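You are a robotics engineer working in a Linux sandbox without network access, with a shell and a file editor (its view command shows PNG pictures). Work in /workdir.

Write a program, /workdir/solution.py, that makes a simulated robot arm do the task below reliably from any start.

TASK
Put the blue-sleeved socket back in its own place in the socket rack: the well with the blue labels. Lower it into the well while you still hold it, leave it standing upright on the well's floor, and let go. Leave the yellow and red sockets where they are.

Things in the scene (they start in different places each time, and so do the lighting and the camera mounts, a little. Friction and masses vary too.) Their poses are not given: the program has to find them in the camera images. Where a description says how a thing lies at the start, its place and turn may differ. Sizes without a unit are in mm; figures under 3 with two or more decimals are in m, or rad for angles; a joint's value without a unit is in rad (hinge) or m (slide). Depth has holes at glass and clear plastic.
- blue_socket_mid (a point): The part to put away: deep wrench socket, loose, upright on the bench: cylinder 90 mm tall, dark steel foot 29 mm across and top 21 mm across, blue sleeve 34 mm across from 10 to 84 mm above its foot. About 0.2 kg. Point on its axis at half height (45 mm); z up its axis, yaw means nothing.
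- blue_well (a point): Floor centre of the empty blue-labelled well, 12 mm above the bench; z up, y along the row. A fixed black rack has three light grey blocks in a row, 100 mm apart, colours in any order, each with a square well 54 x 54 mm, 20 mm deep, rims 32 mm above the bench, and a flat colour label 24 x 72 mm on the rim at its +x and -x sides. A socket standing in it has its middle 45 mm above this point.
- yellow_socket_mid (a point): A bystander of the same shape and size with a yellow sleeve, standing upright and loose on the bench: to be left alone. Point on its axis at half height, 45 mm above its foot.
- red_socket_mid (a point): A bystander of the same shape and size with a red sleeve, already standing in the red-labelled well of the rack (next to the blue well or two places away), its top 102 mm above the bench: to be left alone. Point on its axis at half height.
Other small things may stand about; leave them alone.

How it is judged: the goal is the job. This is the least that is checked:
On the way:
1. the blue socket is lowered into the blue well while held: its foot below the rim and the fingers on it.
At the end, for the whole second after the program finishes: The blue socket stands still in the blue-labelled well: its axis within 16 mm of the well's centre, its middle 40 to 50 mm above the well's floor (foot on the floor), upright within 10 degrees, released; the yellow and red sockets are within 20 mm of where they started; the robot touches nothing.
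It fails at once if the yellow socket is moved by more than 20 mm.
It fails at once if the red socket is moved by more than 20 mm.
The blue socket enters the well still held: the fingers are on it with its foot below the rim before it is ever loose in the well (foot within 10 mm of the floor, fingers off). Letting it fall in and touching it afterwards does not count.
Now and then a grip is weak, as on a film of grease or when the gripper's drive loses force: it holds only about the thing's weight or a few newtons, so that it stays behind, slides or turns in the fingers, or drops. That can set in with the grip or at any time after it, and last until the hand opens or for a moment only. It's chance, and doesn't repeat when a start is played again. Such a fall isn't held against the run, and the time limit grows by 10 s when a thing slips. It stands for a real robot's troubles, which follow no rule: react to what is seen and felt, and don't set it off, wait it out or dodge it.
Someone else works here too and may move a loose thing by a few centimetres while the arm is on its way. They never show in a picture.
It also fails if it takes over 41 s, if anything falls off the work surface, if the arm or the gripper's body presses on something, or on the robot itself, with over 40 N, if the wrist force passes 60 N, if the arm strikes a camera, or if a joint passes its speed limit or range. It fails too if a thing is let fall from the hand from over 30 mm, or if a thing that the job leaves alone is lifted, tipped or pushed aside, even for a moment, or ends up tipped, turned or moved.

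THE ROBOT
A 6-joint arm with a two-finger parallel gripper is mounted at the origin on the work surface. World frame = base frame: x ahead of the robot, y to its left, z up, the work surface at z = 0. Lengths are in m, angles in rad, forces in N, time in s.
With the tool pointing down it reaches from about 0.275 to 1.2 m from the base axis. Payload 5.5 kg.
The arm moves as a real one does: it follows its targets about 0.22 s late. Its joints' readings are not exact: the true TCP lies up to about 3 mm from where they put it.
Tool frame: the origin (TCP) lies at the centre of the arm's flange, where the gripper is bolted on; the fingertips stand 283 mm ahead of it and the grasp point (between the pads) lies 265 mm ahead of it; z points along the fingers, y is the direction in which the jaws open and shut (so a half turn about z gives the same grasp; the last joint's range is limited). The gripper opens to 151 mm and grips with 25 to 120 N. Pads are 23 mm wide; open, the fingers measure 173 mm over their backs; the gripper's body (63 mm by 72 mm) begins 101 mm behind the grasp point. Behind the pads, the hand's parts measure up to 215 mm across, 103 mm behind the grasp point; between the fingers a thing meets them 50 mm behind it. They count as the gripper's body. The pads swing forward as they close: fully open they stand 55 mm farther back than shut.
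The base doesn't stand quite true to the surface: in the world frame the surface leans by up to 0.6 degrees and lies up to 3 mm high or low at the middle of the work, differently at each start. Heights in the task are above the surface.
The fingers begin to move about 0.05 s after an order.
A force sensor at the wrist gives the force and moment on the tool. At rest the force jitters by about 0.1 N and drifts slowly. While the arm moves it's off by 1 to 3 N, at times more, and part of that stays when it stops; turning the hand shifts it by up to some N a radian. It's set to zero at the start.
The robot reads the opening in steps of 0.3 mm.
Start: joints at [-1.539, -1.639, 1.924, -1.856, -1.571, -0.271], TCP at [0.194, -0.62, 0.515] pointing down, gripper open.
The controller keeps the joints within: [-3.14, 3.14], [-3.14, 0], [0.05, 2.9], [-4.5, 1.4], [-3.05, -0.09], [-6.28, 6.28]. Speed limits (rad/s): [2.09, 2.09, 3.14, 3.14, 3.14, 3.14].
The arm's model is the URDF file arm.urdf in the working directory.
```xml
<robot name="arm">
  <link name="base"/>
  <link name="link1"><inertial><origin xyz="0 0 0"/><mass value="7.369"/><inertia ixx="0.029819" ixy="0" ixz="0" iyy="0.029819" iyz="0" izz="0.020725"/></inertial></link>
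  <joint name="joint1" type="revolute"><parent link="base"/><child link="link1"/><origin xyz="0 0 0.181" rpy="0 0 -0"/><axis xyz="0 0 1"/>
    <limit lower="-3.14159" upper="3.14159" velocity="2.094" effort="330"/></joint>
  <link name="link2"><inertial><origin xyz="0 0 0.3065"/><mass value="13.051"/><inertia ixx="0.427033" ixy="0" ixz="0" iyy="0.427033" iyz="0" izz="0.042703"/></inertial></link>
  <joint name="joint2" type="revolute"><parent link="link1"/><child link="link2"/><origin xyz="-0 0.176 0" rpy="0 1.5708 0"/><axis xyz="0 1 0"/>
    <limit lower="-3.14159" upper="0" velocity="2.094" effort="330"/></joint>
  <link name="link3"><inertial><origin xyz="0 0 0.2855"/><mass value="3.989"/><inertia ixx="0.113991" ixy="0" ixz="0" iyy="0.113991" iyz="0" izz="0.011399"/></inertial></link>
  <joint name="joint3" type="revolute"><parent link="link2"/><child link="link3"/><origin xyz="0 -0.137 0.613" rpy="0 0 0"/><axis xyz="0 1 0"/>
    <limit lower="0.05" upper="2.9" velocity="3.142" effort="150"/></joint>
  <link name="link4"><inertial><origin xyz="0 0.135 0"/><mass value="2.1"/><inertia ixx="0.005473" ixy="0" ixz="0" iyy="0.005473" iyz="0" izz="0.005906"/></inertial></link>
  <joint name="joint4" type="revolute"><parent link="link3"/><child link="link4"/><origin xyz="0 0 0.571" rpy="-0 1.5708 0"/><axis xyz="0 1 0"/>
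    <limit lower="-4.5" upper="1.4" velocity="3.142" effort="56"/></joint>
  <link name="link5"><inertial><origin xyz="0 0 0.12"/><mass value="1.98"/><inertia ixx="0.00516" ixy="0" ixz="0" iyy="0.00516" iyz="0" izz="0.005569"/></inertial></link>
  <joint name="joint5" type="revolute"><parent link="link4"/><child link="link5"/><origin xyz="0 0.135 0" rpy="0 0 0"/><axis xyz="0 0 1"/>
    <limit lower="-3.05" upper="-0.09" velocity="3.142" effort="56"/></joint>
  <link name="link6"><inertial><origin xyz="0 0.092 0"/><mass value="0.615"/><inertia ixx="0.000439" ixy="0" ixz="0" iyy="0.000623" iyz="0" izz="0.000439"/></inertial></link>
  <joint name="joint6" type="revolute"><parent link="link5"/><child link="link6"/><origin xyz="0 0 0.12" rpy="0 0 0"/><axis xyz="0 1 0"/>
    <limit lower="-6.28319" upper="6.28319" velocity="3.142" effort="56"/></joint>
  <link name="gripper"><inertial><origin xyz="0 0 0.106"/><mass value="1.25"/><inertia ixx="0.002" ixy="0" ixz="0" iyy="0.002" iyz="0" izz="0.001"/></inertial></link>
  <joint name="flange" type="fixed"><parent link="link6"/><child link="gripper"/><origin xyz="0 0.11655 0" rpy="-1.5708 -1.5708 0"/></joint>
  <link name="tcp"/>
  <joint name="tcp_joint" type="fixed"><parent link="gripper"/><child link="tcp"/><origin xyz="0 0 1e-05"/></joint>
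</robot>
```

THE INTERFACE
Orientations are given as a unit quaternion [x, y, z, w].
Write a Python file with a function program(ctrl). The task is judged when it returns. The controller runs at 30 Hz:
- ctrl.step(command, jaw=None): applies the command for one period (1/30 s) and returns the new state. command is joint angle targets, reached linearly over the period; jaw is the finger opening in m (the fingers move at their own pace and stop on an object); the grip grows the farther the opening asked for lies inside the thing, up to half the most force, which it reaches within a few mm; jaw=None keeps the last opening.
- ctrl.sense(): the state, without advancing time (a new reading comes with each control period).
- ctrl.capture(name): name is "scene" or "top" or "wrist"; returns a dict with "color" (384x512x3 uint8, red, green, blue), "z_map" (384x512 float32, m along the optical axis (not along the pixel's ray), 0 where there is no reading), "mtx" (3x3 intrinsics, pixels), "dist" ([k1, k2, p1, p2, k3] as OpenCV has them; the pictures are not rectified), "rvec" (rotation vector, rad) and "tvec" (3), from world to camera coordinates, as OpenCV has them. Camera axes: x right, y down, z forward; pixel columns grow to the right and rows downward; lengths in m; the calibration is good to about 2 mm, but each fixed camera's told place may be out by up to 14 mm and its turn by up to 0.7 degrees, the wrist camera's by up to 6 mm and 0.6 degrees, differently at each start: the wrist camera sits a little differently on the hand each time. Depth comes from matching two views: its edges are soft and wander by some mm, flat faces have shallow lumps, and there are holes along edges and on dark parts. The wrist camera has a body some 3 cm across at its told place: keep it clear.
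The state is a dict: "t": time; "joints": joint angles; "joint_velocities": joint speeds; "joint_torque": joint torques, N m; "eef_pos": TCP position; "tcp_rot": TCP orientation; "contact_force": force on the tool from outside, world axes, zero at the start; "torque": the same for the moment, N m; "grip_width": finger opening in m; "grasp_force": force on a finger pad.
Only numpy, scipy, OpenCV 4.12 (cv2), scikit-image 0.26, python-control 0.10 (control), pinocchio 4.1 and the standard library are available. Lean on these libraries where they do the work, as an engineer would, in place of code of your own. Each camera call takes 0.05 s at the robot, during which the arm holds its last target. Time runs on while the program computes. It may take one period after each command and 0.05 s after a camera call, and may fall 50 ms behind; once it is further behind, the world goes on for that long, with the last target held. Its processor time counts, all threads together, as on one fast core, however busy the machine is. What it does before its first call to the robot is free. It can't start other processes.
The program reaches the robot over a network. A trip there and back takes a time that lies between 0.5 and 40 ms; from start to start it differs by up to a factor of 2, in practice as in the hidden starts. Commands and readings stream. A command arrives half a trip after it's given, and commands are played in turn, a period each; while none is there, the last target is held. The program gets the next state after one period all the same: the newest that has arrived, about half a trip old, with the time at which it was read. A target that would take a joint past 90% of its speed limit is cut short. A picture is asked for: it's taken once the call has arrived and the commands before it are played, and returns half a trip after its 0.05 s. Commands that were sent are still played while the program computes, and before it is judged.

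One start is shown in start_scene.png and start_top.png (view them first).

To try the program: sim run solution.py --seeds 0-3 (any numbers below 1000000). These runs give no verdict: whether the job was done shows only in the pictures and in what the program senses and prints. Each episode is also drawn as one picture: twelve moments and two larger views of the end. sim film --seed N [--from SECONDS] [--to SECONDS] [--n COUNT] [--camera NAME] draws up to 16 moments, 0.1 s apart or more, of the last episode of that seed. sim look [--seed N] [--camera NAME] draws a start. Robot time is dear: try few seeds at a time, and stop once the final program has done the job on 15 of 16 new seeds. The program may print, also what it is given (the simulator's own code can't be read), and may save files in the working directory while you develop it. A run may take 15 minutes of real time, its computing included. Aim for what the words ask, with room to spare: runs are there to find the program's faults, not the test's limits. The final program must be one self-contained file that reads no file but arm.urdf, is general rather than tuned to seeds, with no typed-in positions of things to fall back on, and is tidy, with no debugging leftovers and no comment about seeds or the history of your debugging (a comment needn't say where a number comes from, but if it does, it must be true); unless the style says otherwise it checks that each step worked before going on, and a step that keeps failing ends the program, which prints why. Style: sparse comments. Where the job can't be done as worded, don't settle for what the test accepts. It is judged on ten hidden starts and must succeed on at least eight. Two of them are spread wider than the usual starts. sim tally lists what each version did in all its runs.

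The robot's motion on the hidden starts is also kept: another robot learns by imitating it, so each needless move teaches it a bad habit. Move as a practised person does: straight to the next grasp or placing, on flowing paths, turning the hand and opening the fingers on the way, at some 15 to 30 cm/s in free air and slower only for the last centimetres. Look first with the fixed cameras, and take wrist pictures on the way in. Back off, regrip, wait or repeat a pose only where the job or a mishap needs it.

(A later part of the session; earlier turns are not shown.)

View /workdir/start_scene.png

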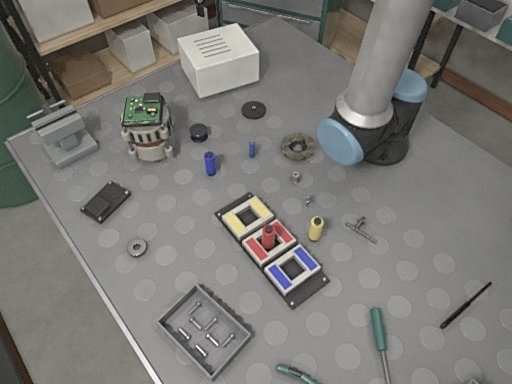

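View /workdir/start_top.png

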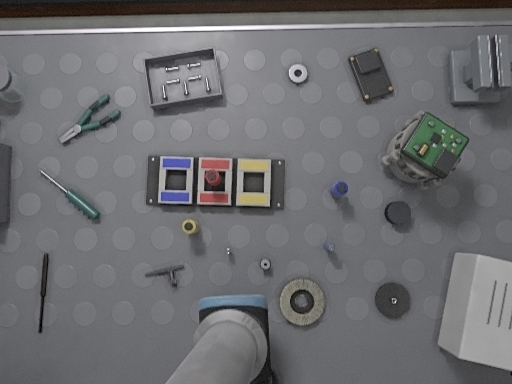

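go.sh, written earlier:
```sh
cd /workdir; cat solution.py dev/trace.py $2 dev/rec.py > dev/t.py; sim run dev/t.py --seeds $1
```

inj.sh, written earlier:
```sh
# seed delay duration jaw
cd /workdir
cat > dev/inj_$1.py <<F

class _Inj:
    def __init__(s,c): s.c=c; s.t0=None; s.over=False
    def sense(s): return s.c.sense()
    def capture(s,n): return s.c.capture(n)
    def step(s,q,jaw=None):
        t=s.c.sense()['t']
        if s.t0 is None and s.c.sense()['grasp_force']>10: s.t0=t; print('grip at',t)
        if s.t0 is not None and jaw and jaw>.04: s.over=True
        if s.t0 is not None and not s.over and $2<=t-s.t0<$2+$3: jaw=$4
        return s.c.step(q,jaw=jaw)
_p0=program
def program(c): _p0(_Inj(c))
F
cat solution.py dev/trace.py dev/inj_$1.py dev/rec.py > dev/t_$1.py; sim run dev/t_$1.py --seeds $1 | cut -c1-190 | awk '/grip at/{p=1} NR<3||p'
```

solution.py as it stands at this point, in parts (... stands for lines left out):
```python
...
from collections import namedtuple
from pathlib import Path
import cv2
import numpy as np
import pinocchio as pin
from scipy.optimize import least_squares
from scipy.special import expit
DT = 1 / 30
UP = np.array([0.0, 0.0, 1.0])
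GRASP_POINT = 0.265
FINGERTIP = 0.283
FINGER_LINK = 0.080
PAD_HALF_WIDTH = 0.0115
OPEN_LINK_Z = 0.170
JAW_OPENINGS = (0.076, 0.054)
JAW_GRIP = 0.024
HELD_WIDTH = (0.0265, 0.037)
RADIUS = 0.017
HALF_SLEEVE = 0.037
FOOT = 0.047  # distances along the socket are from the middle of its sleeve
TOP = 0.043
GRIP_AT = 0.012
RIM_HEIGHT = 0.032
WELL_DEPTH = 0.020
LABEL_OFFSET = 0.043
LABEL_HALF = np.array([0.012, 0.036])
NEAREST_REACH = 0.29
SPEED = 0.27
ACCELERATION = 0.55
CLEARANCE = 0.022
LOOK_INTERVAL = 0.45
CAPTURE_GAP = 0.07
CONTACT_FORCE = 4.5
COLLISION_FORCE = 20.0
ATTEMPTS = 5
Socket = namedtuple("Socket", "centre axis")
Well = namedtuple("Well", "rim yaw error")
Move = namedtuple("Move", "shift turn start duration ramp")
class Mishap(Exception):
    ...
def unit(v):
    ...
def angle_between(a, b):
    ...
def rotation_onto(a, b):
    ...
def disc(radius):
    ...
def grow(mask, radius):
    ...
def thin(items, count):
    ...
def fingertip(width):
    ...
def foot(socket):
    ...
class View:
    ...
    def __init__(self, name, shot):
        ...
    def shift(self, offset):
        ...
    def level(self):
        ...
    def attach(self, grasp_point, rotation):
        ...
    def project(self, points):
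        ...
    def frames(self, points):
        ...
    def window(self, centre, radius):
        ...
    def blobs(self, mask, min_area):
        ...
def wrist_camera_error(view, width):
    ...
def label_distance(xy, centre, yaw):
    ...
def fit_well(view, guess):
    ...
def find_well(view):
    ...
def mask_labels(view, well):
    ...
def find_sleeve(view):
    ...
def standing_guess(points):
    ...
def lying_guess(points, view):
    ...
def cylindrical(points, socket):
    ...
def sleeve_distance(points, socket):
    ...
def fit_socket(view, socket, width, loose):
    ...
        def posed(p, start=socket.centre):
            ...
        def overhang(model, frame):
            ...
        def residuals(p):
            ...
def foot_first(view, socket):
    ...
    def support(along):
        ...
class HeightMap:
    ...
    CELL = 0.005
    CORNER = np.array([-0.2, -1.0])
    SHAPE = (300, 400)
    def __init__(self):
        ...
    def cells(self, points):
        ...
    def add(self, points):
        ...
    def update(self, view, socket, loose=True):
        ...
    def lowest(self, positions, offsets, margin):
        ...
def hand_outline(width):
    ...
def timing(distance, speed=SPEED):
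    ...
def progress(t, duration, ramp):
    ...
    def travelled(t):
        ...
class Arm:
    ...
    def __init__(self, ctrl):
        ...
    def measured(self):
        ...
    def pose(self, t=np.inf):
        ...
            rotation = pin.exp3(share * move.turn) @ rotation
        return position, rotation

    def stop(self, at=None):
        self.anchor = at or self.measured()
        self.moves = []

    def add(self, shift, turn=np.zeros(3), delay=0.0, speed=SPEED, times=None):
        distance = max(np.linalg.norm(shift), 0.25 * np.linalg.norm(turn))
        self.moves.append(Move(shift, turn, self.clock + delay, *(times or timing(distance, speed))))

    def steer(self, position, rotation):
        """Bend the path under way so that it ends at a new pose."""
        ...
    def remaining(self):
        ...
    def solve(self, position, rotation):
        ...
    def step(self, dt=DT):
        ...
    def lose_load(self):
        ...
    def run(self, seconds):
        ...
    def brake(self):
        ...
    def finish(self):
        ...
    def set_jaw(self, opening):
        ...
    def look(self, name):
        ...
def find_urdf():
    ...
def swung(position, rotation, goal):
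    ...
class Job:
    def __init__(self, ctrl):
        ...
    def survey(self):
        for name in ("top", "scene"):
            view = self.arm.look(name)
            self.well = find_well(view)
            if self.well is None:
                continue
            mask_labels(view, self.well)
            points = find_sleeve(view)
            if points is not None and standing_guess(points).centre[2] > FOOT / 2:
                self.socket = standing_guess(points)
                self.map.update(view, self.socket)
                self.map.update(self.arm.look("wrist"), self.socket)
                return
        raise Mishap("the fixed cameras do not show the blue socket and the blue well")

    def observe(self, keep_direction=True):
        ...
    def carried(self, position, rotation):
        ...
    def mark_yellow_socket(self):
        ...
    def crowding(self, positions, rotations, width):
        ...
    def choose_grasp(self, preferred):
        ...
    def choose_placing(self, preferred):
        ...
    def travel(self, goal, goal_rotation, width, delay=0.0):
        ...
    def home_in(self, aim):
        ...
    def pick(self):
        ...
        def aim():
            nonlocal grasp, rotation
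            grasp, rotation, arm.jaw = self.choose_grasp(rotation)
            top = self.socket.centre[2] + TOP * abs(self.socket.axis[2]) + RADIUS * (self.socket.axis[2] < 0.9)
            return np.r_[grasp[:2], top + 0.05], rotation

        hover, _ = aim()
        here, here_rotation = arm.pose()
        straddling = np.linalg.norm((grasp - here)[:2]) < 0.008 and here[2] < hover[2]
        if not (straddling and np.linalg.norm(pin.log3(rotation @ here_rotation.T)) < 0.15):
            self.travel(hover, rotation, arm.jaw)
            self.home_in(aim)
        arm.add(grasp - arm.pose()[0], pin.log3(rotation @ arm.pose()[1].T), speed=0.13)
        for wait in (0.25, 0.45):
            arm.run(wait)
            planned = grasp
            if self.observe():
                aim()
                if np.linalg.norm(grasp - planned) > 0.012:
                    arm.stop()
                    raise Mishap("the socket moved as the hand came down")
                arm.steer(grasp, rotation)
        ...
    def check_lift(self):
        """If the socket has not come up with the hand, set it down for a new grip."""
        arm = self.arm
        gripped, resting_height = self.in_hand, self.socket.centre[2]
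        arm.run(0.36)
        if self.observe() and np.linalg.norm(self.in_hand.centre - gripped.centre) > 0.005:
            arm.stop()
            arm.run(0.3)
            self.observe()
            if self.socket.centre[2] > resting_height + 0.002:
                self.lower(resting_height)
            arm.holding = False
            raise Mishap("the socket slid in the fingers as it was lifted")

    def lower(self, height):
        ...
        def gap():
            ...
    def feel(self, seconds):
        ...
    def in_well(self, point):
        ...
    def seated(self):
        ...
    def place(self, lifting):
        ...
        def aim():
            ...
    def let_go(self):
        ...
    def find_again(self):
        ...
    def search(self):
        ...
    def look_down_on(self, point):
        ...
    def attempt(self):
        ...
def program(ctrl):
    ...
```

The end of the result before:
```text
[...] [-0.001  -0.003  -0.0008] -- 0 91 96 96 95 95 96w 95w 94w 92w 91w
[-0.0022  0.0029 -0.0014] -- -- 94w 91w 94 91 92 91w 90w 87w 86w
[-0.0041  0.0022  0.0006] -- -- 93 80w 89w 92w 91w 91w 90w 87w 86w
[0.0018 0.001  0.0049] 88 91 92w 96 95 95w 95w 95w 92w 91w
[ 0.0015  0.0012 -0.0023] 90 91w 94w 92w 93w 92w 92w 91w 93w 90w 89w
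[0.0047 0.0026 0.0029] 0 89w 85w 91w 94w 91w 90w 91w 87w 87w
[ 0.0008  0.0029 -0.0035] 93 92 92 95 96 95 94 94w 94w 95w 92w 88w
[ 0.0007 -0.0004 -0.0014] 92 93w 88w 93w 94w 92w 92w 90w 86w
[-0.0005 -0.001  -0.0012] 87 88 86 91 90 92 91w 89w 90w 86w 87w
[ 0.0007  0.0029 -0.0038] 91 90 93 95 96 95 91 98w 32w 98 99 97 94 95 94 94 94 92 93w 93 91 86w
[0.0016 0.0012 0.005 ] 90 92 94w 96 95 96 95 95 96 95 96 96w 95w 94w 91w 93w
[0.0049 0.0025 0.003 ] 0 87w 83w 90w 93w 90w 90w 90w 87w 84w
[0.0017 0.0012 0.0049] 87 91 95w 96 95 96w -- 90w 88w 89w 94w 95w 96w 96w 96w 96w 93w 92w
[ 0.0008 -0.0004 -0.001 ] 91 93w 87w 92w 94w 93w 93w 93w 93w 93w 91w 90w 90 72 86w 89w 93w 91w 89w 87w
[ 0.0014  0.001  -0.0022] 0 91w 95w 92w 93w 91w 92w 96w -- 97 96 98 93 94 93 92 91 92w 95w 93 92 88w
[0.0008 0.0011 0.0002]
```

```bash
cd /workdir; sed -i 's/            self.well = find_well(view)$/            self.well = find_well(view) or self.well/' solution.py; sim run solution.py --seeds 100-107
```

```text
seed 100: ran (10.07 s, 0.11 s of it while the program computed)
  peaks (forces smoothed over 0.04 s; joint_speed as a share of its limit): {'wrist_N': 14.14, 'joint_speed': 0.3}
  printed:
    Done: the blue socket stands in the blue well.
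seed 101: ran (13.05 s, 0.1 s of it while the program computed)
  peaks (forces smoothed over 0.04 s; joint_speed as a share of its limit): {'wrist_N': 14.9, 'joint_speed': 0.33}
  printed:
    5.7 s: the socket slid in the fingers as it was lifted
    Done: the blue socket stands in the blue well.
seed 102: ran (11.82 s, 0.14 s of it while the program computed)
  peaks (forces smoothed over 0.04 s; joint_speed as a share of its limit): {'wrist_N': 20.16, 'joint_speed': 0.42}; upsets: ['blue_socket was moved 26 mm at 3.3 s']
  printed:
    Done: the blue socket stands in the blue well.
seed 103: ran (11.87 s, 0.13 s of it while the program computed)
  peaks (forces smoothed over 0.04 s; joint_speed as a share of its limit): {'wrist_N': 14.76, 'joint_speed': 0.39}; upsets: ['blue_socket was moved 18 mm at 3.5 s']
  printed:
    Done: the blue socket stands in the blue well.
seed 104: ran (9.32 s)
  peaks (forces smoothed over 0.04 s; joint_speed as a share of its limit): {'wrist_N': 13.15, 'joint_speed': 0.26}
  printed:
    Done: the blue socket stands in the blue well.
seed 105: ran (11.22 s, 0.13 s of it while the program computed)
  peaks (forces smoothed over 0.04 s; joint_speed as a share of its limit): {'wrist_N': 13.32, 'joint_speed': 0.35}; upsets: ['blue_socket was moved 29 mm at 3.5 s']
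  printed:
    Done: the blue socket stands in the blue well.
seed 106: ran (9.41 s, 0.12 s of it while the program computed)
  peaks (forces smoothed over 0.04 s; joint_speed as a share of its limit): {'wrist_N': 12.51, 'joint_speed': 0.23}
  printed:
    Done: the blue socket stands in the blue well.
seed 107: ran (9.8 s, 0.07 s of it while the program computed)
  peaks (forces smoothed over 0.04 s; joint_speed as a share of its limit): {'wrist_N': 10.31, 'joint_speed': 0.27}
  printed:
    Done: the blue socket stands in the blue well.
seed 100 drawn, picture: /workdir/pics/film_30_100.png
seed 101 drawn, picture: /workdir/pics/film_30_101.png
seed 102 drawn, picture: /workdir/pics/film_30_102.png
seed 103 drawn, picture: /workdir/pics/film_30_103.png
seed 104 drawn, picture: /workdir/pics/film_30_104.png
seed 105 drawn, picture: /workdir/pics/film_30_105.png
seed 106 drawn, picture: /workdir/pics/film_30_106.png
seed 107 drawn, picture: /workdir/pics/film_30_107.png
8 run
```

```bash
cd /workdir; sim film --seed 101 --from 4.3 --to 6.5 --n 12 --camera wrist; cp $(ls -t pics/*|head -1) dev/f101.png; bash dev/go.sh 101 | cut -c1-190
```

View /workdir/dev/f101.png

```text
picture: /workdir/pics/part_0_101.png
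seed 101: ran (10.25 s, 0.12 s of it while the program computed)
  peaks (forces smoothed over 0.04 s; joint_speed as a share of its limit): {'wrist_N': 15.02, 'joint_speed': 0.33}
  printed:
    2.53 obs False [0.4944 0.0457 0.0469] [0. 0. 1.] well [0.6143 0.0772 0.0324] hand [ 0.4013 -0.1641  0.1923] in  w0.0760 F0
    3.20 obs True [0.4926 0.045  0.049 ] [0. 0. 1.] well [0.612  0.0785 0.034 ] hand [ 0.4679 -0.0163  0.1613] in  w0.0760 F0
    3.58 obs True [0.4925 0.0442 0.0485] [0. 0. 1.] well [0.6122 0.0787 0.034 ] hand [0.4914 0.0392 0.1417] in  w0.0760 F0
    4.15 obs True [0.493  0.0445 0.0478] [0. 0. 1.] well [0.6125 0.0785 0.0339] hand [0.4927 0.0442 0.0758] in  w0.0760 F0
    5.35 obs True [0.4929 0.0444 0.0606] [ 0. -0.  1.] well [0.6125 0.0786 0.034 ] hand [0.4927 0.0446 0.0699] in [0.0001 0.0002 0.012 ] w0.0318 F60
    5.93 obs True [0.5521 0.0603 0.1071] [ 0. -0.  1.] well [0.6131 0.0786 0.0346] hand [0.5464 0.0591 0.1194] in [0.0002 0.0003 0.0126] w0.0318 F60
    6.52 obs True [0.6122 0.0779 0.0911] [ 0. -0.  1.] well [0.6136 0.0786 0.0352] hand [0.6116 0.0785 0.1054] in [0.0003 0.0007 0.0127] w0.0318 F60
    7.50 obs True [0.6137 0.0786 0.0611] [-0.  0.  1.] well [0.6137 0.0786 0.035 ] hand [0.6133 0.0789 0.0736] in [0.0005 0.0004 0.0125] w0.0318 F61
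    8.65 obs True [0.6126 0.0787 0.0615] [-0.  0.  1.] well [0.6133 0.0788 0.035 ] hand [0.6133 0.0789 0.1359] in  w0.0539 F0
    Done: the blue socket stands in the blue well.
    end t 8.925 /workdir/dev/r_18650522.pkl
seed 101 drawn, picture: /workdir/pics/film_31_101.png
1 run
```

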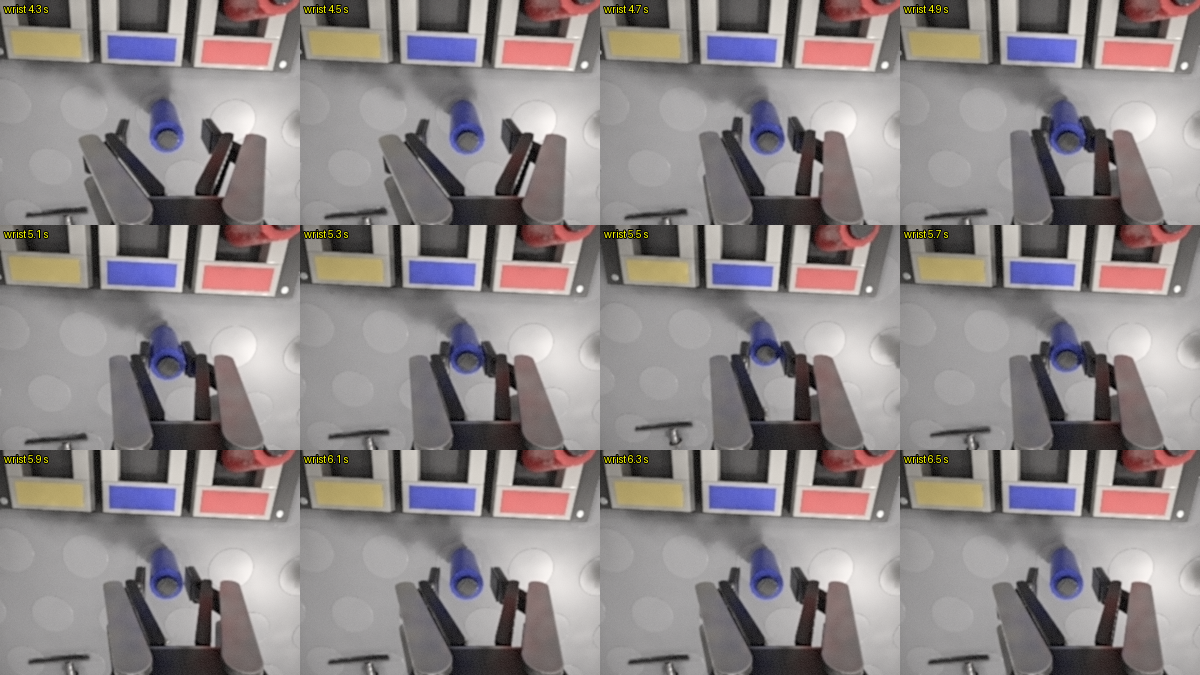

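```bash
cd /workdir; python3 - <<'E'
s=open('solution.py').read()
a="""            arm.stop()
            arm.run(0.3)
"""
assert s.count(a)==1
s=s.replace(a,"""            arm.coast()
            arm.run(0.3)
""")
a="    def add(self, shift"
s=s.replace(a,'''    def coast(self):
        """Stop about where the lagging arm comes to rest by itself."""
        position, rotation = self.pose(self.clock)
        self.stop(((position + self.measured()[0]) / 2, rotation))

'''+a)
open('solution.py','w').write(s)
E
bash dev/inj.sh 104 0 0.5 0.0342 | cut -c1-170; cat solution.py | sed -n '500,800p'
```

```text
seed 104: ran (12.28 s, 0.12 s of it while the program computed)
  peaks (forces smoothed over 0.04 s; joint_speed as a share of its limit): {'wrist_N': 13.51, 'joint_speed': 0.26}
    grip at 3.775
    4.24 obs True [ 0.4737 -0.2378  0.0493] [ 0. -0.  1.] well [ 0.6239 -0.0705  0.0339] hand [ 0.4736 -0.237   0.0724] in [0.0005 0.0007 0.0259] w0.0342 F0
    4.62 obs True [ 0.4738 -0.2365  0.0497] [ 0. -0.  1.] well [ 0.6239 -0.0705  0.0339] hand [ 0.4749 -0.2356  0.0933] in [-0.0006  0.0014  0.0434] w0.0289 F62
    4.6 s: the socket slid in the fingers as it was lifted
    5.02 obs True [ 0.4747 -0.2369  0.0495] [ 0. -0.  1.] well [ 0.6239 -0.0705  0.0339] hand [ 0.4751 -0.2355  0.092 ] in  w0.0539 F0
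    5.25 obs True [ 0.4749 -0.2371  0.0489] [ 0. -0.  1.] well [ 0.6239 -0.0705  0.0339] hand [ 0.4751 -0.2355  0.092 ] in  w0.0539 F0
    5.62 obs True [ 0.4748 -0.2371  0.0491] [ 0. -0.  1.] well [ 0.6239 -0.0705  0.0339] hand [ 0.4753 -0.2359  0.0881] in  w0.0760 F0
    6.16 obs True [ 0.4749 -0.2369  0.0491] [ 0. -0.  1.] well [ 0.6239 -0.0705  0.0339] hand [ 0.4749 -0.2371  0.0615] in  w0.0760 F0
    7.12 obs True [ 0.4745 -0.237   0.0619] [ 0. -0.  1.] well [ 0.6239 -0.0705  0.0339] hand [ 0.4747 -0.2368  0.072 ] in [-0.0001  0.0003  0.0119] w0.0318 F60
    7.68 obs True [ 0.5162 -0.1924  0.1042] [ 0. -0.  1.] well [ 0.6243 -0.0701  0.0342] hand [ 0.5139 -0.1948  0.1162] in [-0.0001  0.0007  0.0121] w0.0318 F60
    8.06 obs True [ 0.5809 -0.1203  0.1041] [ 0. -0.  1.] well [ 0.6243 -0.07    0.0345] hand [ 0.5782 -0.123   0.1165] in [0.     0.0006 0.0124] w0.0318 F60
    8.62 obs True [ 0.6234 -0.071   0.0904] [ 0. -0.  1.] well [ 0.6246 -0.0697  0.0347] hand [ 0.6235 -0.0704  0.1041] in [-0.0001  0.0008  0.0127] w0.0318 F60
    9.56 obs True [ 0.6247 -0.0701  0.0609] [-0.  0.  1.] well [ 0.6245 -0.0693  0.0346] hand [ 0.6247 -0.0696  0.0738] in [0.0001 0.0005 0.0129] w0.0318 F61
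    10.70 obs True [ 0.6237 -0.07    0.0613] [-0.  0.  1.] well [ 0.6245 -0.0692  0.0348] hand [ 0.6248 -0.0696  0.1369] in  w0.0539 F0
    Done: the blue socket stands in the blue well.
    end t 10.9667 /workdir/dev/r_18704966.pkl
seed 104 drawn, picture: /workdir/pics/film_32_104.png
1 run
            if np.linalg.norm(self.state["contact_force"]) > COLLISION_FORCE:
                push = unit(self.state["contact_force"])
                self.brake()
                self.add(0.005 * push)
                while self.remaining():
                    self.step()
                raise Mishap("the hand bumped into something")

    def brake(self):
        """Stop where the hand is, briefly aiming behind it to cancel the arm's lag."""
        position, rotation = self.measured()
        kick = 0.7 * (position - self.pose(self.clock)[0])
        self.stop((position + kick, rotation))
        self.add(-kick + 0.0003 * UP, times=(0.16, 0.08))
        while self.remaining():
            self.step()

    def finish(self):
        self.run(self.remaining())
        for _ in range(15):
            if np.linalg.norm(self.measured()[0] - self.pose()[0]) < 0.0015:
                break
            self.run(DT)

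    def set_jaw(self, opening):
        self.jaw = opening
        widths = []
        while len(widths) < 6 or (abs(widths[-1] - widths[-3]) > 0.0005 and len(widths) < 40):
            self.step()
            widths.append(self.state["grip_width"])

    def look(self, name):
        # The target stands still during a capture: leading it before and after keeps the arm flowing.
        if self.remaining():
            self.step(DT + CAPTURE_GAP / 2)
            self.clock += CAPTURE_GAP / 2
        view = View(name, self.ctrl.capture(name))
        if name != "wrist":
            view.level()
            return view
        if self.camera_mount is None:
            position, rotation = self.measured()
            self.camera_mount = rotation.T @ (view.origin - position), rotation.T @ view.rotation
            view.attach(position, rotation)
            self.camera_error = wrist_camera_error(view, self.state["grip_width"])
        rotation = view.rotation @ self.camera_mount[1].T
        position = view.origin - rotation @ self.camera_mount[0]
        view.shift(-rotation @ self.camera_error)
        view.attach(position, rotation)
        return view


def find_urdf():
    here = Path("arm.urdf")
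    return here if here.exists() else Path(__file__).with_name("arm.urdf")


def swung(position, rotation, goal):
    """The hand's orientation at the goal if only the base turned it."""
    swing = np.arctan2(goal[1], goal[0]) - np.arctan2(position[1], position[0])
    return pin.exp3(swing * UP) @ rotation


# ----------------------------------------------------------------------- job

class Job:
    def __init__(self, ctrl):
        self.arm = Arm(ctrl)
        self.map = HeightMap()
        self.well = None
        self.socket = None
        self.in_hand = None
        self.lowered_in = False

    def survey(self):
        for name in ("top", "scene"):
            view = self.arm.look(name)
            self.well = find_well(view) or self.well
            if self.well is None:
                continue
            mask_labels(view, self.well)
            points = find_sleeve(view)
            if points is not None and standing_guess(points).centre[2] > FOOT / 2:
                self.socket = standing_guess(points)
                self.map.update(view, self.socket)
                self.map.update(self.arm.look("wrist"), self.socket)
                return
        raise Mishap("the fixed cameras do not show the blue socket and the blue well")

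    def observe(self, keep_direction=True):
        """Update socket, well and map from a wrist picture; False if it shows no socket."""
        view = self.arm.look("wrist")
        width, loose = self.arm.state["grip_width"], not self.arm.holding
        self.well = fit_well(view, self.well) or self.well
        mask_labels(view, self.well)
        if self.arm.holding:
            self.socket = self.carried(view.grasp_point, view.tool_rotation)
        expected = self.socket
        socket, quality = fit_socket(view, expected, width, loose)
        points = find_sleeve(view) if quality < 0.8 else None
        if points is not None:
            for guess in (standing_guess(points), lying_guess(points, view)):
                if quality < 0.8:
                    socket, quality = max((socket, quality), fit_socket(view, guess, width, loose),
                                          key=lambda fit: fit[1])
        if quality < 0.65:
            return False
        agreement = socket.axis @ expected.axis
        if keep_direction and abs(agreement) > 0.5:
            socket = Socket(socket.centre, socket.axis * np.sign(agreement))
        else:
            socket = foot_first(view, socket)
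        self.map.update(view, socket, loose)
        if self.arm.holding:
            jaws = view.tool_rotation[:, 1]
            socket = Socket(socket.centre, unit(socket.axis - (socket.axis @ jaws) * jaws))
        if angle_between(socket.axis, expected.axis) < (0.06 if self.arm.holding else 0.03):
            socket = Socket(socket.centre, expected.axis)
        self.socket = socket
        if self.arm.holding:
            self.in_hand = Socket(view.tool_rotation.T @ (socket.centre - view.grasp_point),
                                  view.tool_rotation.T @ socket.axis)
            if np.linalg.norm(self.in_hand.centre) > HALF_SLEEVE + 0.02:
                self.arm.lose_load()
        return True

    def carried(self, position, rotation):
        return Socket(position + rotation @ self.in_hand.centre, rotation @ self.in_hand.axis)

    def mark_yellow_socket(self):
        """It may have been moved where the wrist camera did not see it."""
        view = self.arm.look("scene")
        yellow = view.valid & (np.abs(view.hue.astype(int) - 24) < 8) & (view.saturation > 80)
        yellow &= (view.points[..., 2] > 0.05) & (view.points[..., 2] < 0.1)
        for _, points in view.blobs(yellow, 2e-4):
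            points[:, 2] = FOOT + TOP
            self.map.add(points.astype(np.float32))

    def crowding(self, positions, rotations, width):
        """For each hand pose, how far it must rise to clear things, and a cost for tight fits."""
        offsets = hand_outline(width) @ rotations.transpose(0, 2, 1)
        rise, near_rise = (np.maximum(self.map.lowest(positions, offsets, margin) + 0.004
                                      - positions[:, 2], 0) for margin in (0.005, 0.02))
        wrist = positions - 0.38 * rotations[:, :, 2]
        cramped = np.maximum(0.34 - np.hypot(wrist[:, 0], wrist[:, 1]), 0)
        return rise, 300 * np.maximum(rise - 0.013, 0) + 1.5 * (near_rise > rise + 0.01) + 60 * cramped

    def choose_grasp(self, preferred):
        """Hand pose and opening. A fallen socket is taken at a slant, so that it can be stood up."""
        axis = self.socket.axis
        point = self.socket.centre + GRIP_AT * axis
        standing = axis[2] > 0.9
        if standing:
            aligned = rotation_onto(preferred[:, 2], -axis) @ preferred
            rotations = [pin.exp3(roll * axis) @ aligned for roll in np.radians(np.arange(-90, 91, 15))]
        else:
            across = unit(np.cross(axis, UP))
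            lean = np.arccos(axis[2])
            rotations = []
            for share in (0.5, 0.35, 0.65):
                z = -pin.exp3(share * lean * across) @ axis
                rotations += [np.c_[np.cross(y, z), y, z] for y in (across, -across)]
        rotations = np.array(rotations)
        cost = np.array([np.linalg.norm(pin.log3(r @ preferred.T)) for r in rotations])
        if not standing:
            cost = 0.3 * cost + 0.3 * (np.arange(len(cost)) > 1)
        options = []
        for rank, width in enumerate(JAW_OPENINGS):
            positions = np.tile(point, (len(rotations), 1))
            rise, tight = self.crowding(positions, rotations, width)
            shut_rise, _ = self.crowding(positions, rotations, 2 * RADIUS)
            rise = np.minimum(np.maximum(rise, shut_rise), 0.013)
            total = cost + tight + 0.9 * rank
            i = np.argmin(total)
            options.append((total[i], point + rise[i] * UP, rotations[i], width))
        return min(options, key=lambda option: option[0])[1:]

    def choose_placing(self, preferred):
        """Hand pose that stands the held socket on the middle of the well's floor."""
        upright = rotation_onto(preferred @ self.in_hand.axis, UP) @ preferred
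        turns = np.radians(np.arange(-180, 180, 15))
        rotations = np.array([pin.exp3(turn * UP) @ upright for turn in turns])
        positions = self.well.rim - WELL_DEPTH * UP - rotations @ foot(self.in_hand)
        rise, tight = self.crowding(positions, rotations, JAW_OPENINGS[1])
        i = np.argmin(np.abs(turns) + tight + 100 * rise)
        return positions[i], rotations[i]

    def travel(self, goal, goal_rotation, width, delay=0.0):
        """Start one flowing move: up as far as need be, across, and down to the goal."""
        arm = self.arm
        start, rotation = arm.pose()
        across = (goal - start) * [1, 1, 0]
        turn = pin.log3(goal_rotation @ rotation.T)
        length = max(np.linalg.norm(across), 0.25 * np.linalg.norm(turn))
        duration, ramp = timing(length)
        times = np.linspace(0, duration, 40)
        shares = progress(times, duration, ramp)
        body = hand_outline(width)
        if arm.holding:
            rim = RADIUS * np.array([[1, 0, 0], [-1, 0, 0], [0, 1, 0], [0, -1, 0]])
            rim = rim @ rotation_onto(UP, self.in_hand.axis).T
            body = np.vstack([body, foot(self.in_hand) + rim, self.in_hand.centre + rim])
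        offsets = np.array([body @ (pin.exp3(share * turn) @ rotation).T for share in shares])
        floor = self.map.lowest(start + shares[:, None] * across, offsets, 0.03) + CLEARANCE
        floor = np.maximum(floor, goal[2] - 0.025)
        floor[shares * length < 0.003] = -np.inf
        floor[(1 - shares) * length < 0.003] = -np.inf
        top = max(start[2], goal[2], floor.max())

        if top > start[2] + 0.001:
            arm.add((top - start[2]) * UP)
        while delay < 2 and any(arm.pose(arm.clock + delay + t)[0][2] < low - 0.002
                                for t, low in zip(times[:20], floor)):
            delay += 0.05
        arm.add(across, turn, delay, times=(duration, ramp))

        drop = top - goal[2]
        least, drop_ramp = timing(drop, 0.2)
        for begin in np.arange(0.25 * duration, duration + 0.05, 0.05):
            length = max(least, duration + 0.1 - begin)
            if np.all(top - drop * progress(times - begin, length, drop_ramp) >= floor - 0.002):
                break
        arm.add(-drop * UP, delay=delay + begin, times=(length, drop_ramp))

    def home_in(self, aim):
        """Correct the move under way from wrist pictures until it is about to end."""
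        arm, blind = self.arm, 0
        for _ in range(16):
            wait = arm.remaining() - 0.4
            if wait > 1.4 * LOOK_INTERVAL:
                wait = LOOK_INTERVAL if arm.holding else max(LOOK_INTERVAL, wait - 0.6)
            arm.run(wait)
            seen = self.observe()
            if seen:
                arm.steer(*aim())
            if arm.remaining() < 0.38:
                if seen and (not arm.holding or self.well.error < 0.01):
                    return
                blind += 1
                if blind > 3:
                    break
        raise Mishap("the wrist camera gave no steady view of the " + ("well" if arm.holding else "socket"))

    def pick(self):
        arm = self.arm
        grasp, rotation, arm.jaw = self.choose_grasp(swung(*arm.pose(), self.socket.centre))

        def aim():
            nonlocal grasp, rotation
            grasp, rotation, arm.jaw = self.choose_grasp(rotation)
            top = self.socket.centre[2] + TOP * abs(self.socket.axis[2]) + RADIUS * (self.socket.axis[2] < 0.9)
            return np.r_[grasp[:2], top + 0.05], rotation

        hover, _ = aim()
        here, here_rotation = arm.pose()
        straddling = np.linalg.norm((grasp - here)[:2]) < 0.008 and here[2] < hover[2]
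        if not (straddling and np.linalg.norm(pin.log3(rotation @ here_rotation.T)) < 0.15):
            self.travel(hover, rotation, arm.jaw)
            self.home_in(aim)
        arm.add(grasp - arm.pose()[0], pin.log3(rotation @ arm.pose()[1].T), speed=0.13)
        for wait in (0.25, 0.45):
            arm.run(wait)
            planned = grasp
            if self.observe():
                aim()
                if np.linalg.norm(grasp - planned) > 0.012:
                    arm.stop()
                    raise Mishap("the socket moved as the hand came down")
                arm.steer(grasp, rotation)
        arm.finish()
        arm.jaw = JAW_GRIP
        arm.step()
        self.mark_yellow_socket()
        arm.set_jaw(JAW_GRIP)
        if not HELD_WIDTH[0] < arm.state["grip_width"] < HELD_WIDTH[1]:
            raise Mishap("the fingers did not close on the sleeve")
        position, rotation = arm.measured()
        self.in_hand = Socket(rotation.T @ (self.socket.centre - position) * [1, 0, 1],
                              rotation.T @ self.socket.axis)
        self.lowered_in = False
        arm.holding = True

    def check_lift(self):
        """If the socket has not come up with the hand, set it down for a new grip."""
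        arm = self.arm
        gripped, resting_height = self.in_hand, self.socket.centre[2]
        arm.run(0.36)
        if self.observe() and np.linalg.norm(self.in_hand.centre - gripped.centre) > 0.005:
            arm.coast()
            arm.run(0.3)
            self.observe()
            if self.socket.centre[2] > resting_height + 0.002:
                self.lower(resting_height)
            arm.holding = False
            raise Mishap("the socket slid in the fingers as it was lifted")

    def lower(self, height):
        """Bring the socket's centre down to about `height`, creeping at the end, until it lands."""
        arm = self.arm

        def gap():
```

```bash
cd /workdir; sim run solution.py --seeds 200-207 | grep -v -e drawn -e printed: ; sim run solution.py --seeds 208-215 | grep -v -e drawn -e printed:
python3 - <<'E'
import cv2,glob,numpy as np
ims=[]
for s in range(200,216):
    im=cv2.imread(glob.glob(f'pics/film_*_{s}.png')[0])
    t=np.hstack([cv2.resize(im[0:225,0:300],(300,225))[40:200,50:250],im[450:675,900:1200][40:200,50:250]])
    w=cv2.resize(im[675:,0:600],(400,300));x=np.vstack([t,w]);cv2.putText(x,str(s),(5,185),0,.7,(0,255,0),2);ims.append(x)
cv2.imwrite('dev/a.png',np.vstack([np.hstack(ims[i:i+4]) for i in range(0,16,4)]))
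E
```

View /workdir/dev/a.png

```text
seed 200: ran (10.97 s, 0.64 s of it while the program computed)
  peaks (forces smoothed over 0.04 s; joint_speed as a share of its limit): {'wrist_N': 12.25, 'joint_speed': 0.32}
    Done: the blue socket stands in the blue well.
seed 201: ran (10.93 s, 0.61 s of it while the program computed)
  peaks (forces smoothed over 0.04 s; joint_speed as a share of its limit): {'wrist_N': 16.1, 'joint_speed': 0.3}
    Done: the blue socket stands in the blue well.
seed 202: ran (11.37 s, 0.58 s of it while the program computed)
  peaks (forces smoothed over 0.04 s; joint_speed as a share of its limit): {'wrist_N': 16.0, 'joint_speed': 0.35}
    Done: the blue socket stands in the blue well.
seed 203: ran (11.63 s, 0.44 s of it while the program computed)
  peaks (forces smoothed over 0.04 s; joint_speed as a share of its limit): {'wrist_N': 16.42, 'joint_speed': 0.35}; upsets: ['blue_socket was moved 23 mm at 4.0 s']
    Done: the blue socket stands in the blue well.
seed 204: ran (9.6 s)
  peaks (forces smoothed over 0.04 s; joint_speed as a share of its limit): {'wrist_N': 14.24, 'joint_speed': 0.3}
    Done: the blue socket stands in the blue well.
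seed 205: ran (11.89 s, 0.2 s of it while the program computed)
  peaks (forces smoothed over 0.04 s; joint_speed as a share of its limit): {'wrist_N': 12.96, 'joint_speed': 0.32}; upsets: ['blue_socket was moved 21 mm at 3.3 s']
    Done: the blue socket stands in the blue well.
seed 206: ran (11.52 s, 0.47 s of it while the program computed)
  peaks (forces smoothed over 0.04 s; joint_speed as a share of its limit): {'wrist_N': 15.36, 'joint_speed': 0.41}; upsets: ['blue_socket was moved 22 mm at 4.0 s']
    Done: the blue socket stands in the blue well.
seed 207: ran (14.16 s, 0.86 s of it while the program computed)
  peaks (forces smoothed over 0.04 s; joint_speed as a share of its limit): {'wrist_N': 13.62, 'joint_speed': 0.35}; upsets: ['blue_socket was moved 16 mm at 3.5 s']
    6.8 s: the socket slid in the fingers as it was lifted
    Done: the blue socket stands in the blue well.
8 run
seed 208: ran (10.16 s, 0.34 s of it while the program computed)
  peaks (forces smoothed over 0.04 s; joint_speed as a share of its limit): {'wrist_N': 12.11, 'joint_speed': 0.29}
    Done: the blue socket stands in the blue well.
seed 209: ran (9.85 s, 0.29 s of it while the program computed)
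  peaks (forces smoothed over 0.04 s; joint_speed as a share of its limit): {'wrist_N': 10.22, 'joint_speed': 0.28}
    Done: the blue socket stands in the blue well.
seed 210: ran (10.01 s, 0.07 s of it while the program computed)
  peaks (forces smoothed over 0.04 s; joint_speed as a share of its limit): {'wrist_N': 14.39, 'joint_speed': 0.34}; upsets: ['blue_socket was moved 23 mm at 2.3 s']
    Done: the blue socket stands in the blue well.
seed 211: ran (10.08 s, 0.25 s of it while the program computed)
  peaks (forces smoothed over 0.04 s; joint_speed as a share of its limit): {'wrist_N': 15.65, 'joint_speed': 0.31}; upsets: ['blue_socket was moved 22 mm at 1.9 s']
    Done: the blue socket stands in the blue well.
seed 212: ran (11.65 s)
  peaks (forces smoothed over 0.04 s; joint_speed as a share of its limit): {'wrist_N': 9.96, 'joint_speed': 0.34}
    Done: the blue socket stands in the blue well.
seed 213: ran (9.5 s)
  peaks (forces smoothed over 0.04 s; joint_speed as a share of its limit): {'wrist_N': 17.91, 'joint_speed': 0.27}
    Done: the blue socket stands in the blue well.
seed 214: ran (11.09 s)
  peaks (forces smoothed over 0.04 s; joint_speed as a share of its limit): {'wrist_N': 14.57, 'joint_speed': 0.32}; upsets: ['blue_socket was moved 24 mm at 3.0 s']
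    Done: the blue socket stands in the blue well.
seed 215: ran (9.66 s, 0.07 s of it while the program computed)
  peaks (forces smoothed over 0.04 s; joint_speed as a share of its limit): {'wrist_N': 13.07, 'joint_speed': 0.26}; upsets: ['blue_socket was moved 25 mm at 1.7 s']
    Done: the blue socket stands in the blue well.
8 run
```

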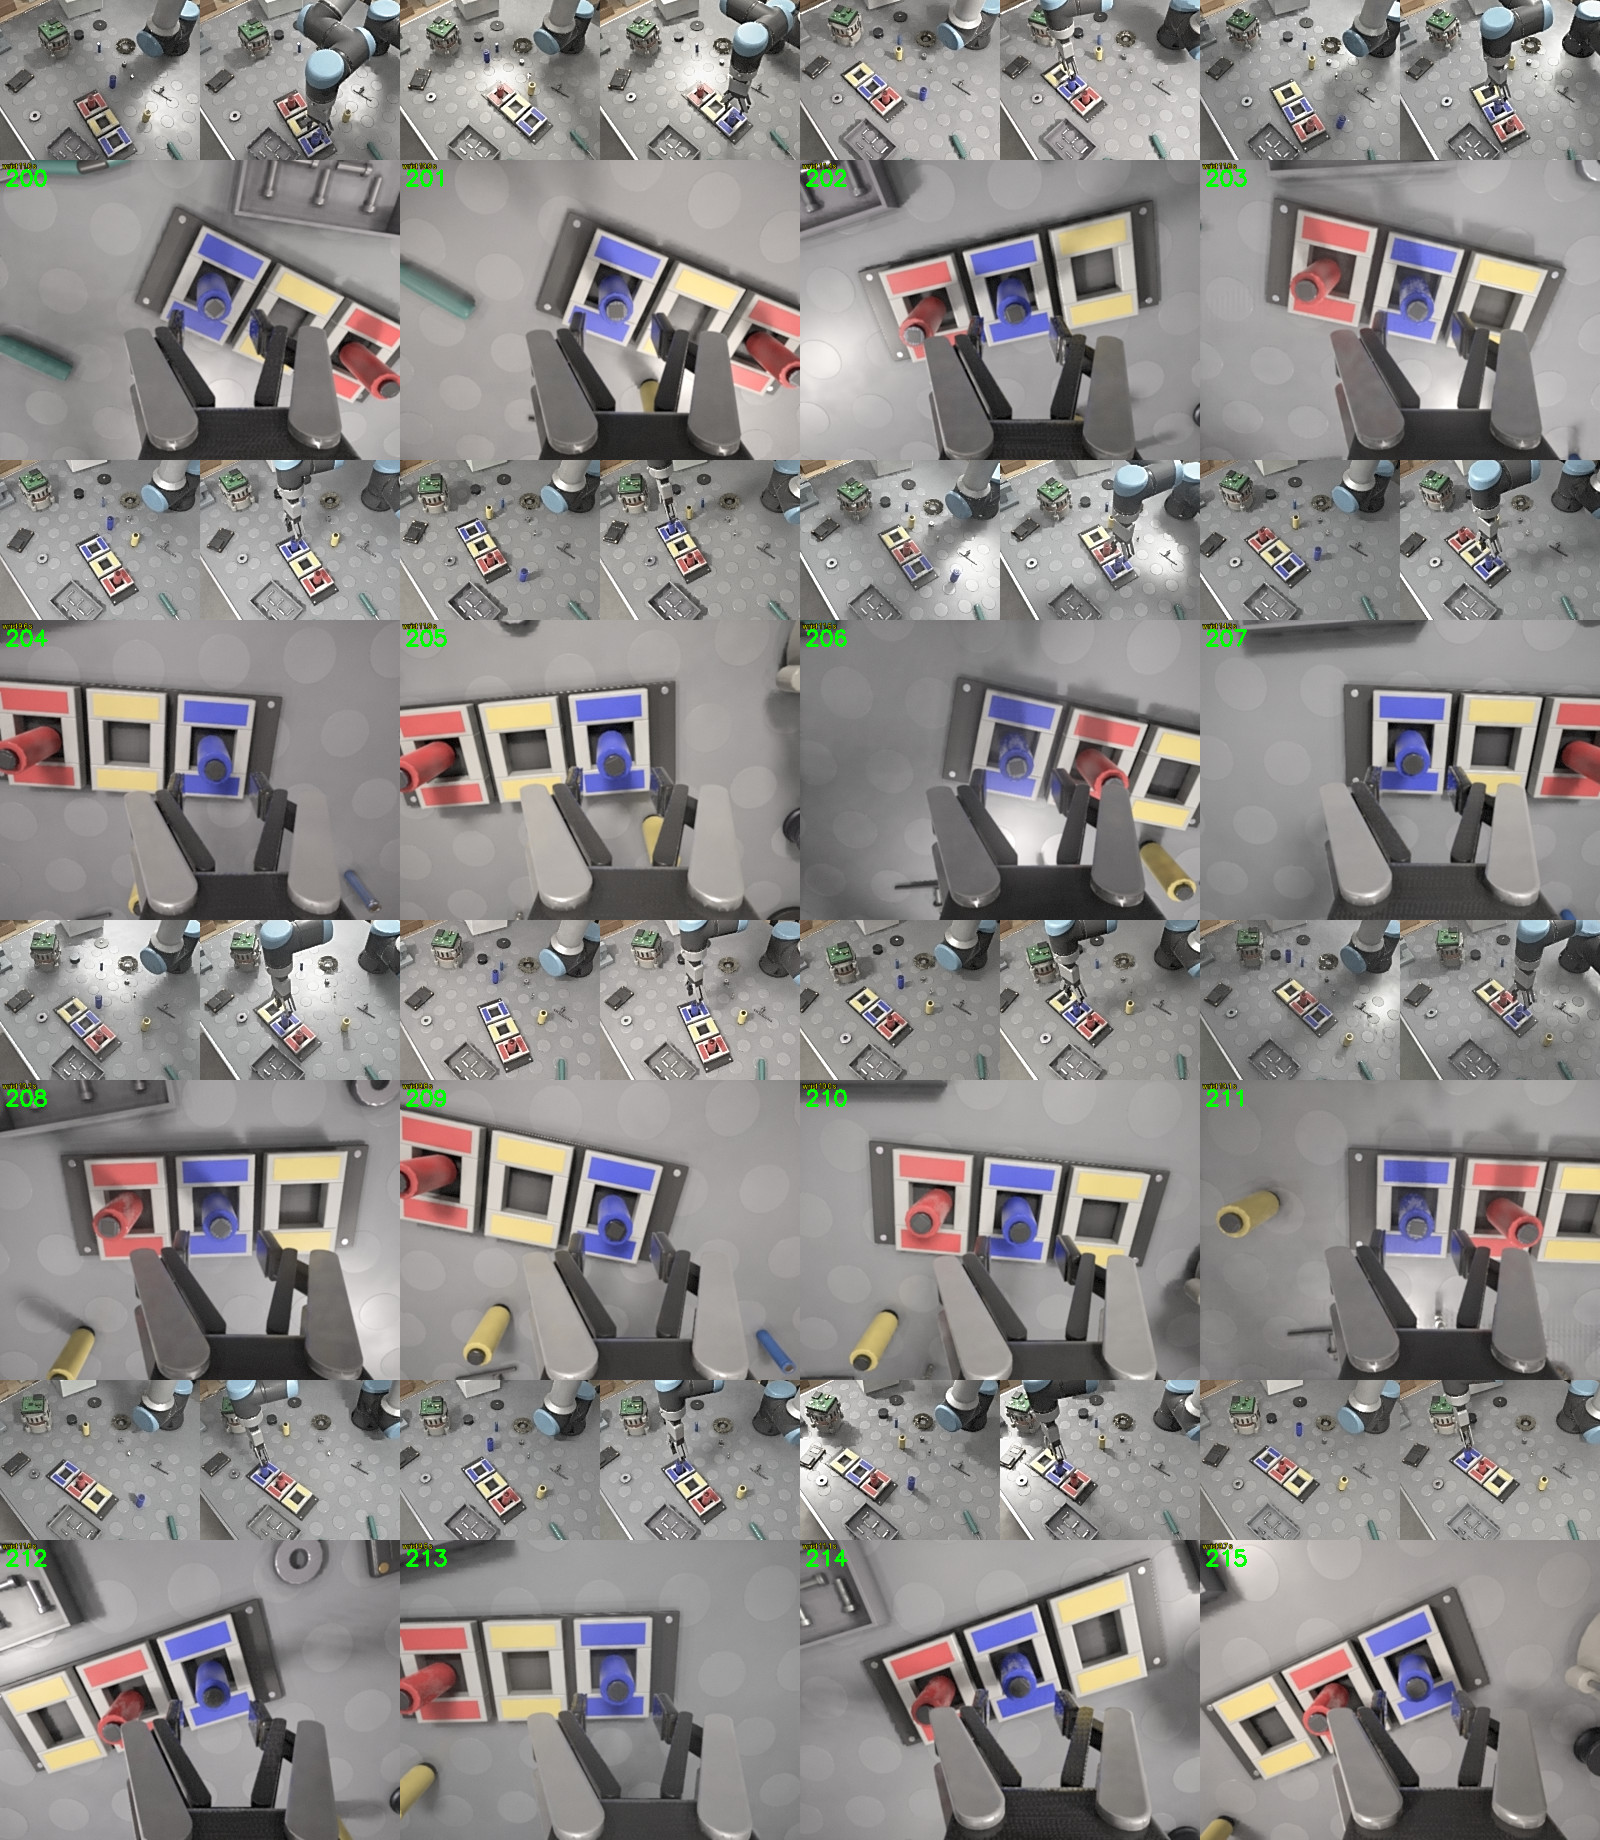

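```bash
cd /workdir; sim film --seed 207 --from 5.9 --to 7.4 --n 8 --camera wrist; cp $(ls -t pics/*|head -1) dev/f.png; sim tally | tail -8; grep -n -i -e seed -e debug -e "open(" solution.py; wc -l solution.py; python3 -m pyflakes solution.py 2>&1 | head
```

View /workdir/dev/f.png

```text
picture: /workdir/pics/part_1_207.png
version 7, dev/t_5.py: 1 runs, on seeds 5; peak wrist force 32 N, highest fall 7 mm, largest shift of a thing to be left alone 0 mm
version 8, dev/t_4.py: 1 runs, on seeds 4; peak wrist force 10 N, highest fall 28 mm, largest shift of a thing to be left alone 0 mm
version 9, dev/t_7.py: 1 runs, on seeds 7; peak wrist force 11 N, highest fall 16 mm, largest shift of a thing to be left alone 0 mm
version 10, dev/t_3.py: 1 runs, on seeds 3; peak wrist force 16 N, highest fall 32 mm, largest shift of a thing to be left alone 117 mm
version 11, solution.py: 8 runs, on seeds 100-107; peak wrist force 20 N, highest fall 0 mm, largest shift of a thing to be left alone 0 mm
version 12, dev/t.py: 1 runs, on seeds 101; peak wrist force 15 N, highest fall 0 mm, largest shift of a thing to be left alone 0 mm
version 13, dev/t_104.py: 1 runs, on seeds 104; peak wrist force 14 N, highest fall 0 mm, largest shift of a thing to be left alone 0 mm
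version 14, solution.py as it stands: 16 runs, on seeds 200-215; peak wrist force 18 N, highest fall 0 mm, largest shift of a thing to be left alone 0 mm
932 solution.py
```

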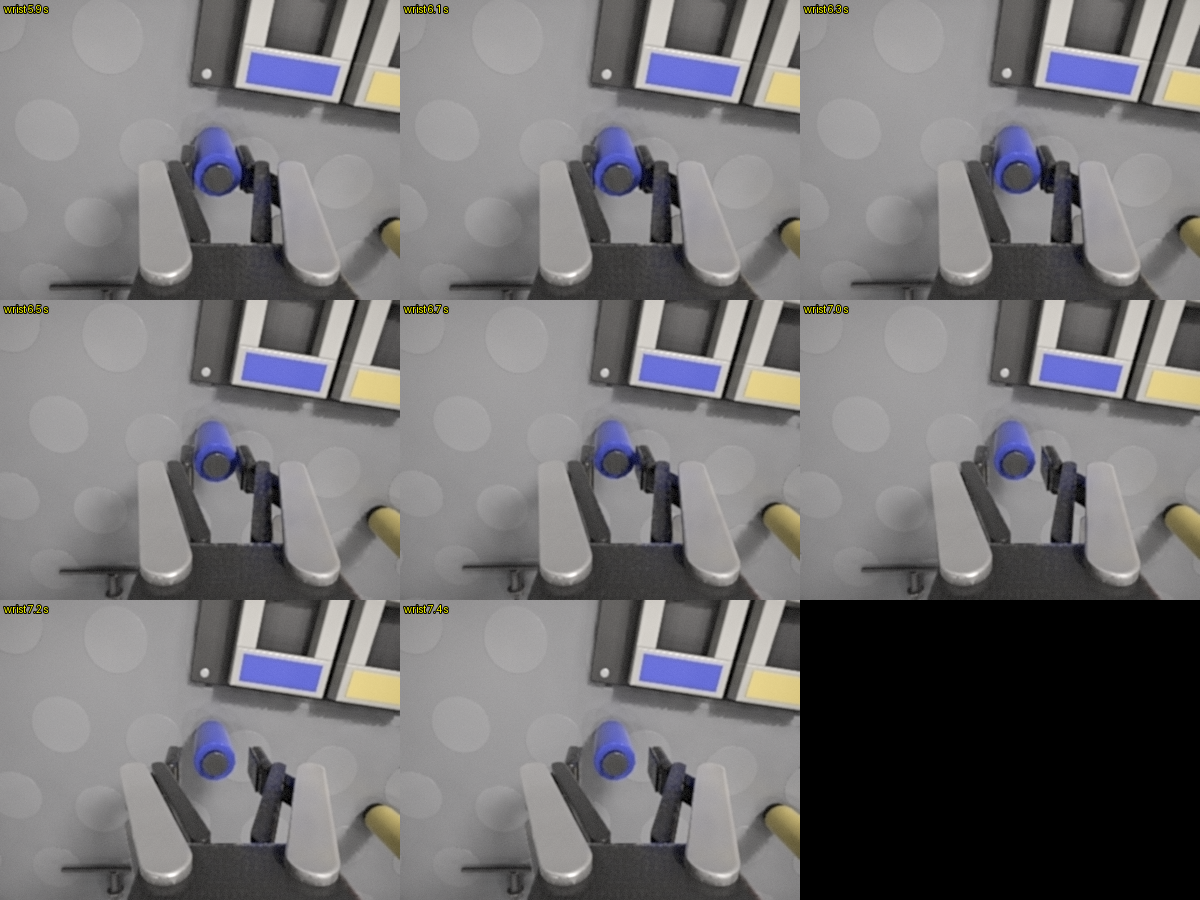

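```bash
cd /workdir; sim tally | head -7; sim film --seed 3 --from 6.2 --to 8.0 --n 12 --camera scene; cp $(ls -t pics/*|head -1) dev/f.png
```

View /workdir/dev/f.png

```text
versions 1-2: 7 runs
version 3, dev/t.py: 3 runs, on seeds 0-2; peak wrist force 33 N, highest fall 0 mm, largest shift of a thing to be left alone 0 mm
version 4, dev/t.py: 6 runs, on seeds 3-8; peak wrist force 16 N, highest fall 0 mm, largest shift of a thing to be left alone 0 mm
version 5, dev/t_6.py: 1 runs, on seeds 6; peak wrist force 16 N, highest fall 84 mm, largest shift of a thing to be left alone 102 mm
version 6, dev/t_4.py: 1 runs, on seeds 4; peak wrist force 13 N, highest fall 0 mm, largest shift of a thing to be left alone 0 mm
version 7, dev/t_5.py: 1 runs, on seeds 5; peak wrist force 32 N, highest fall 7 mm, largest shift of a thing to be left alone 0 mm
version 8, dev/t_4.py: 1 runs, on seeds 4; peak wrist force 10 N, highest fall 28 mm, largest shift of a thing to be left alone 0 mm
picture: /workdir/pics/part_2_3.png
```

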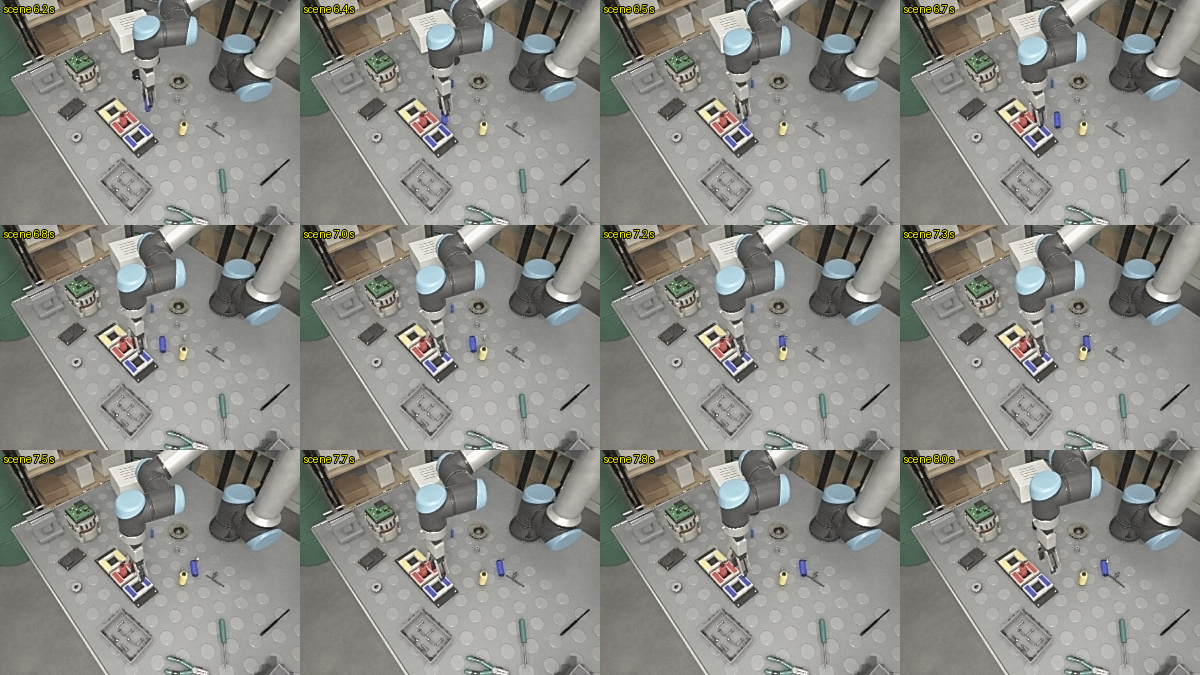

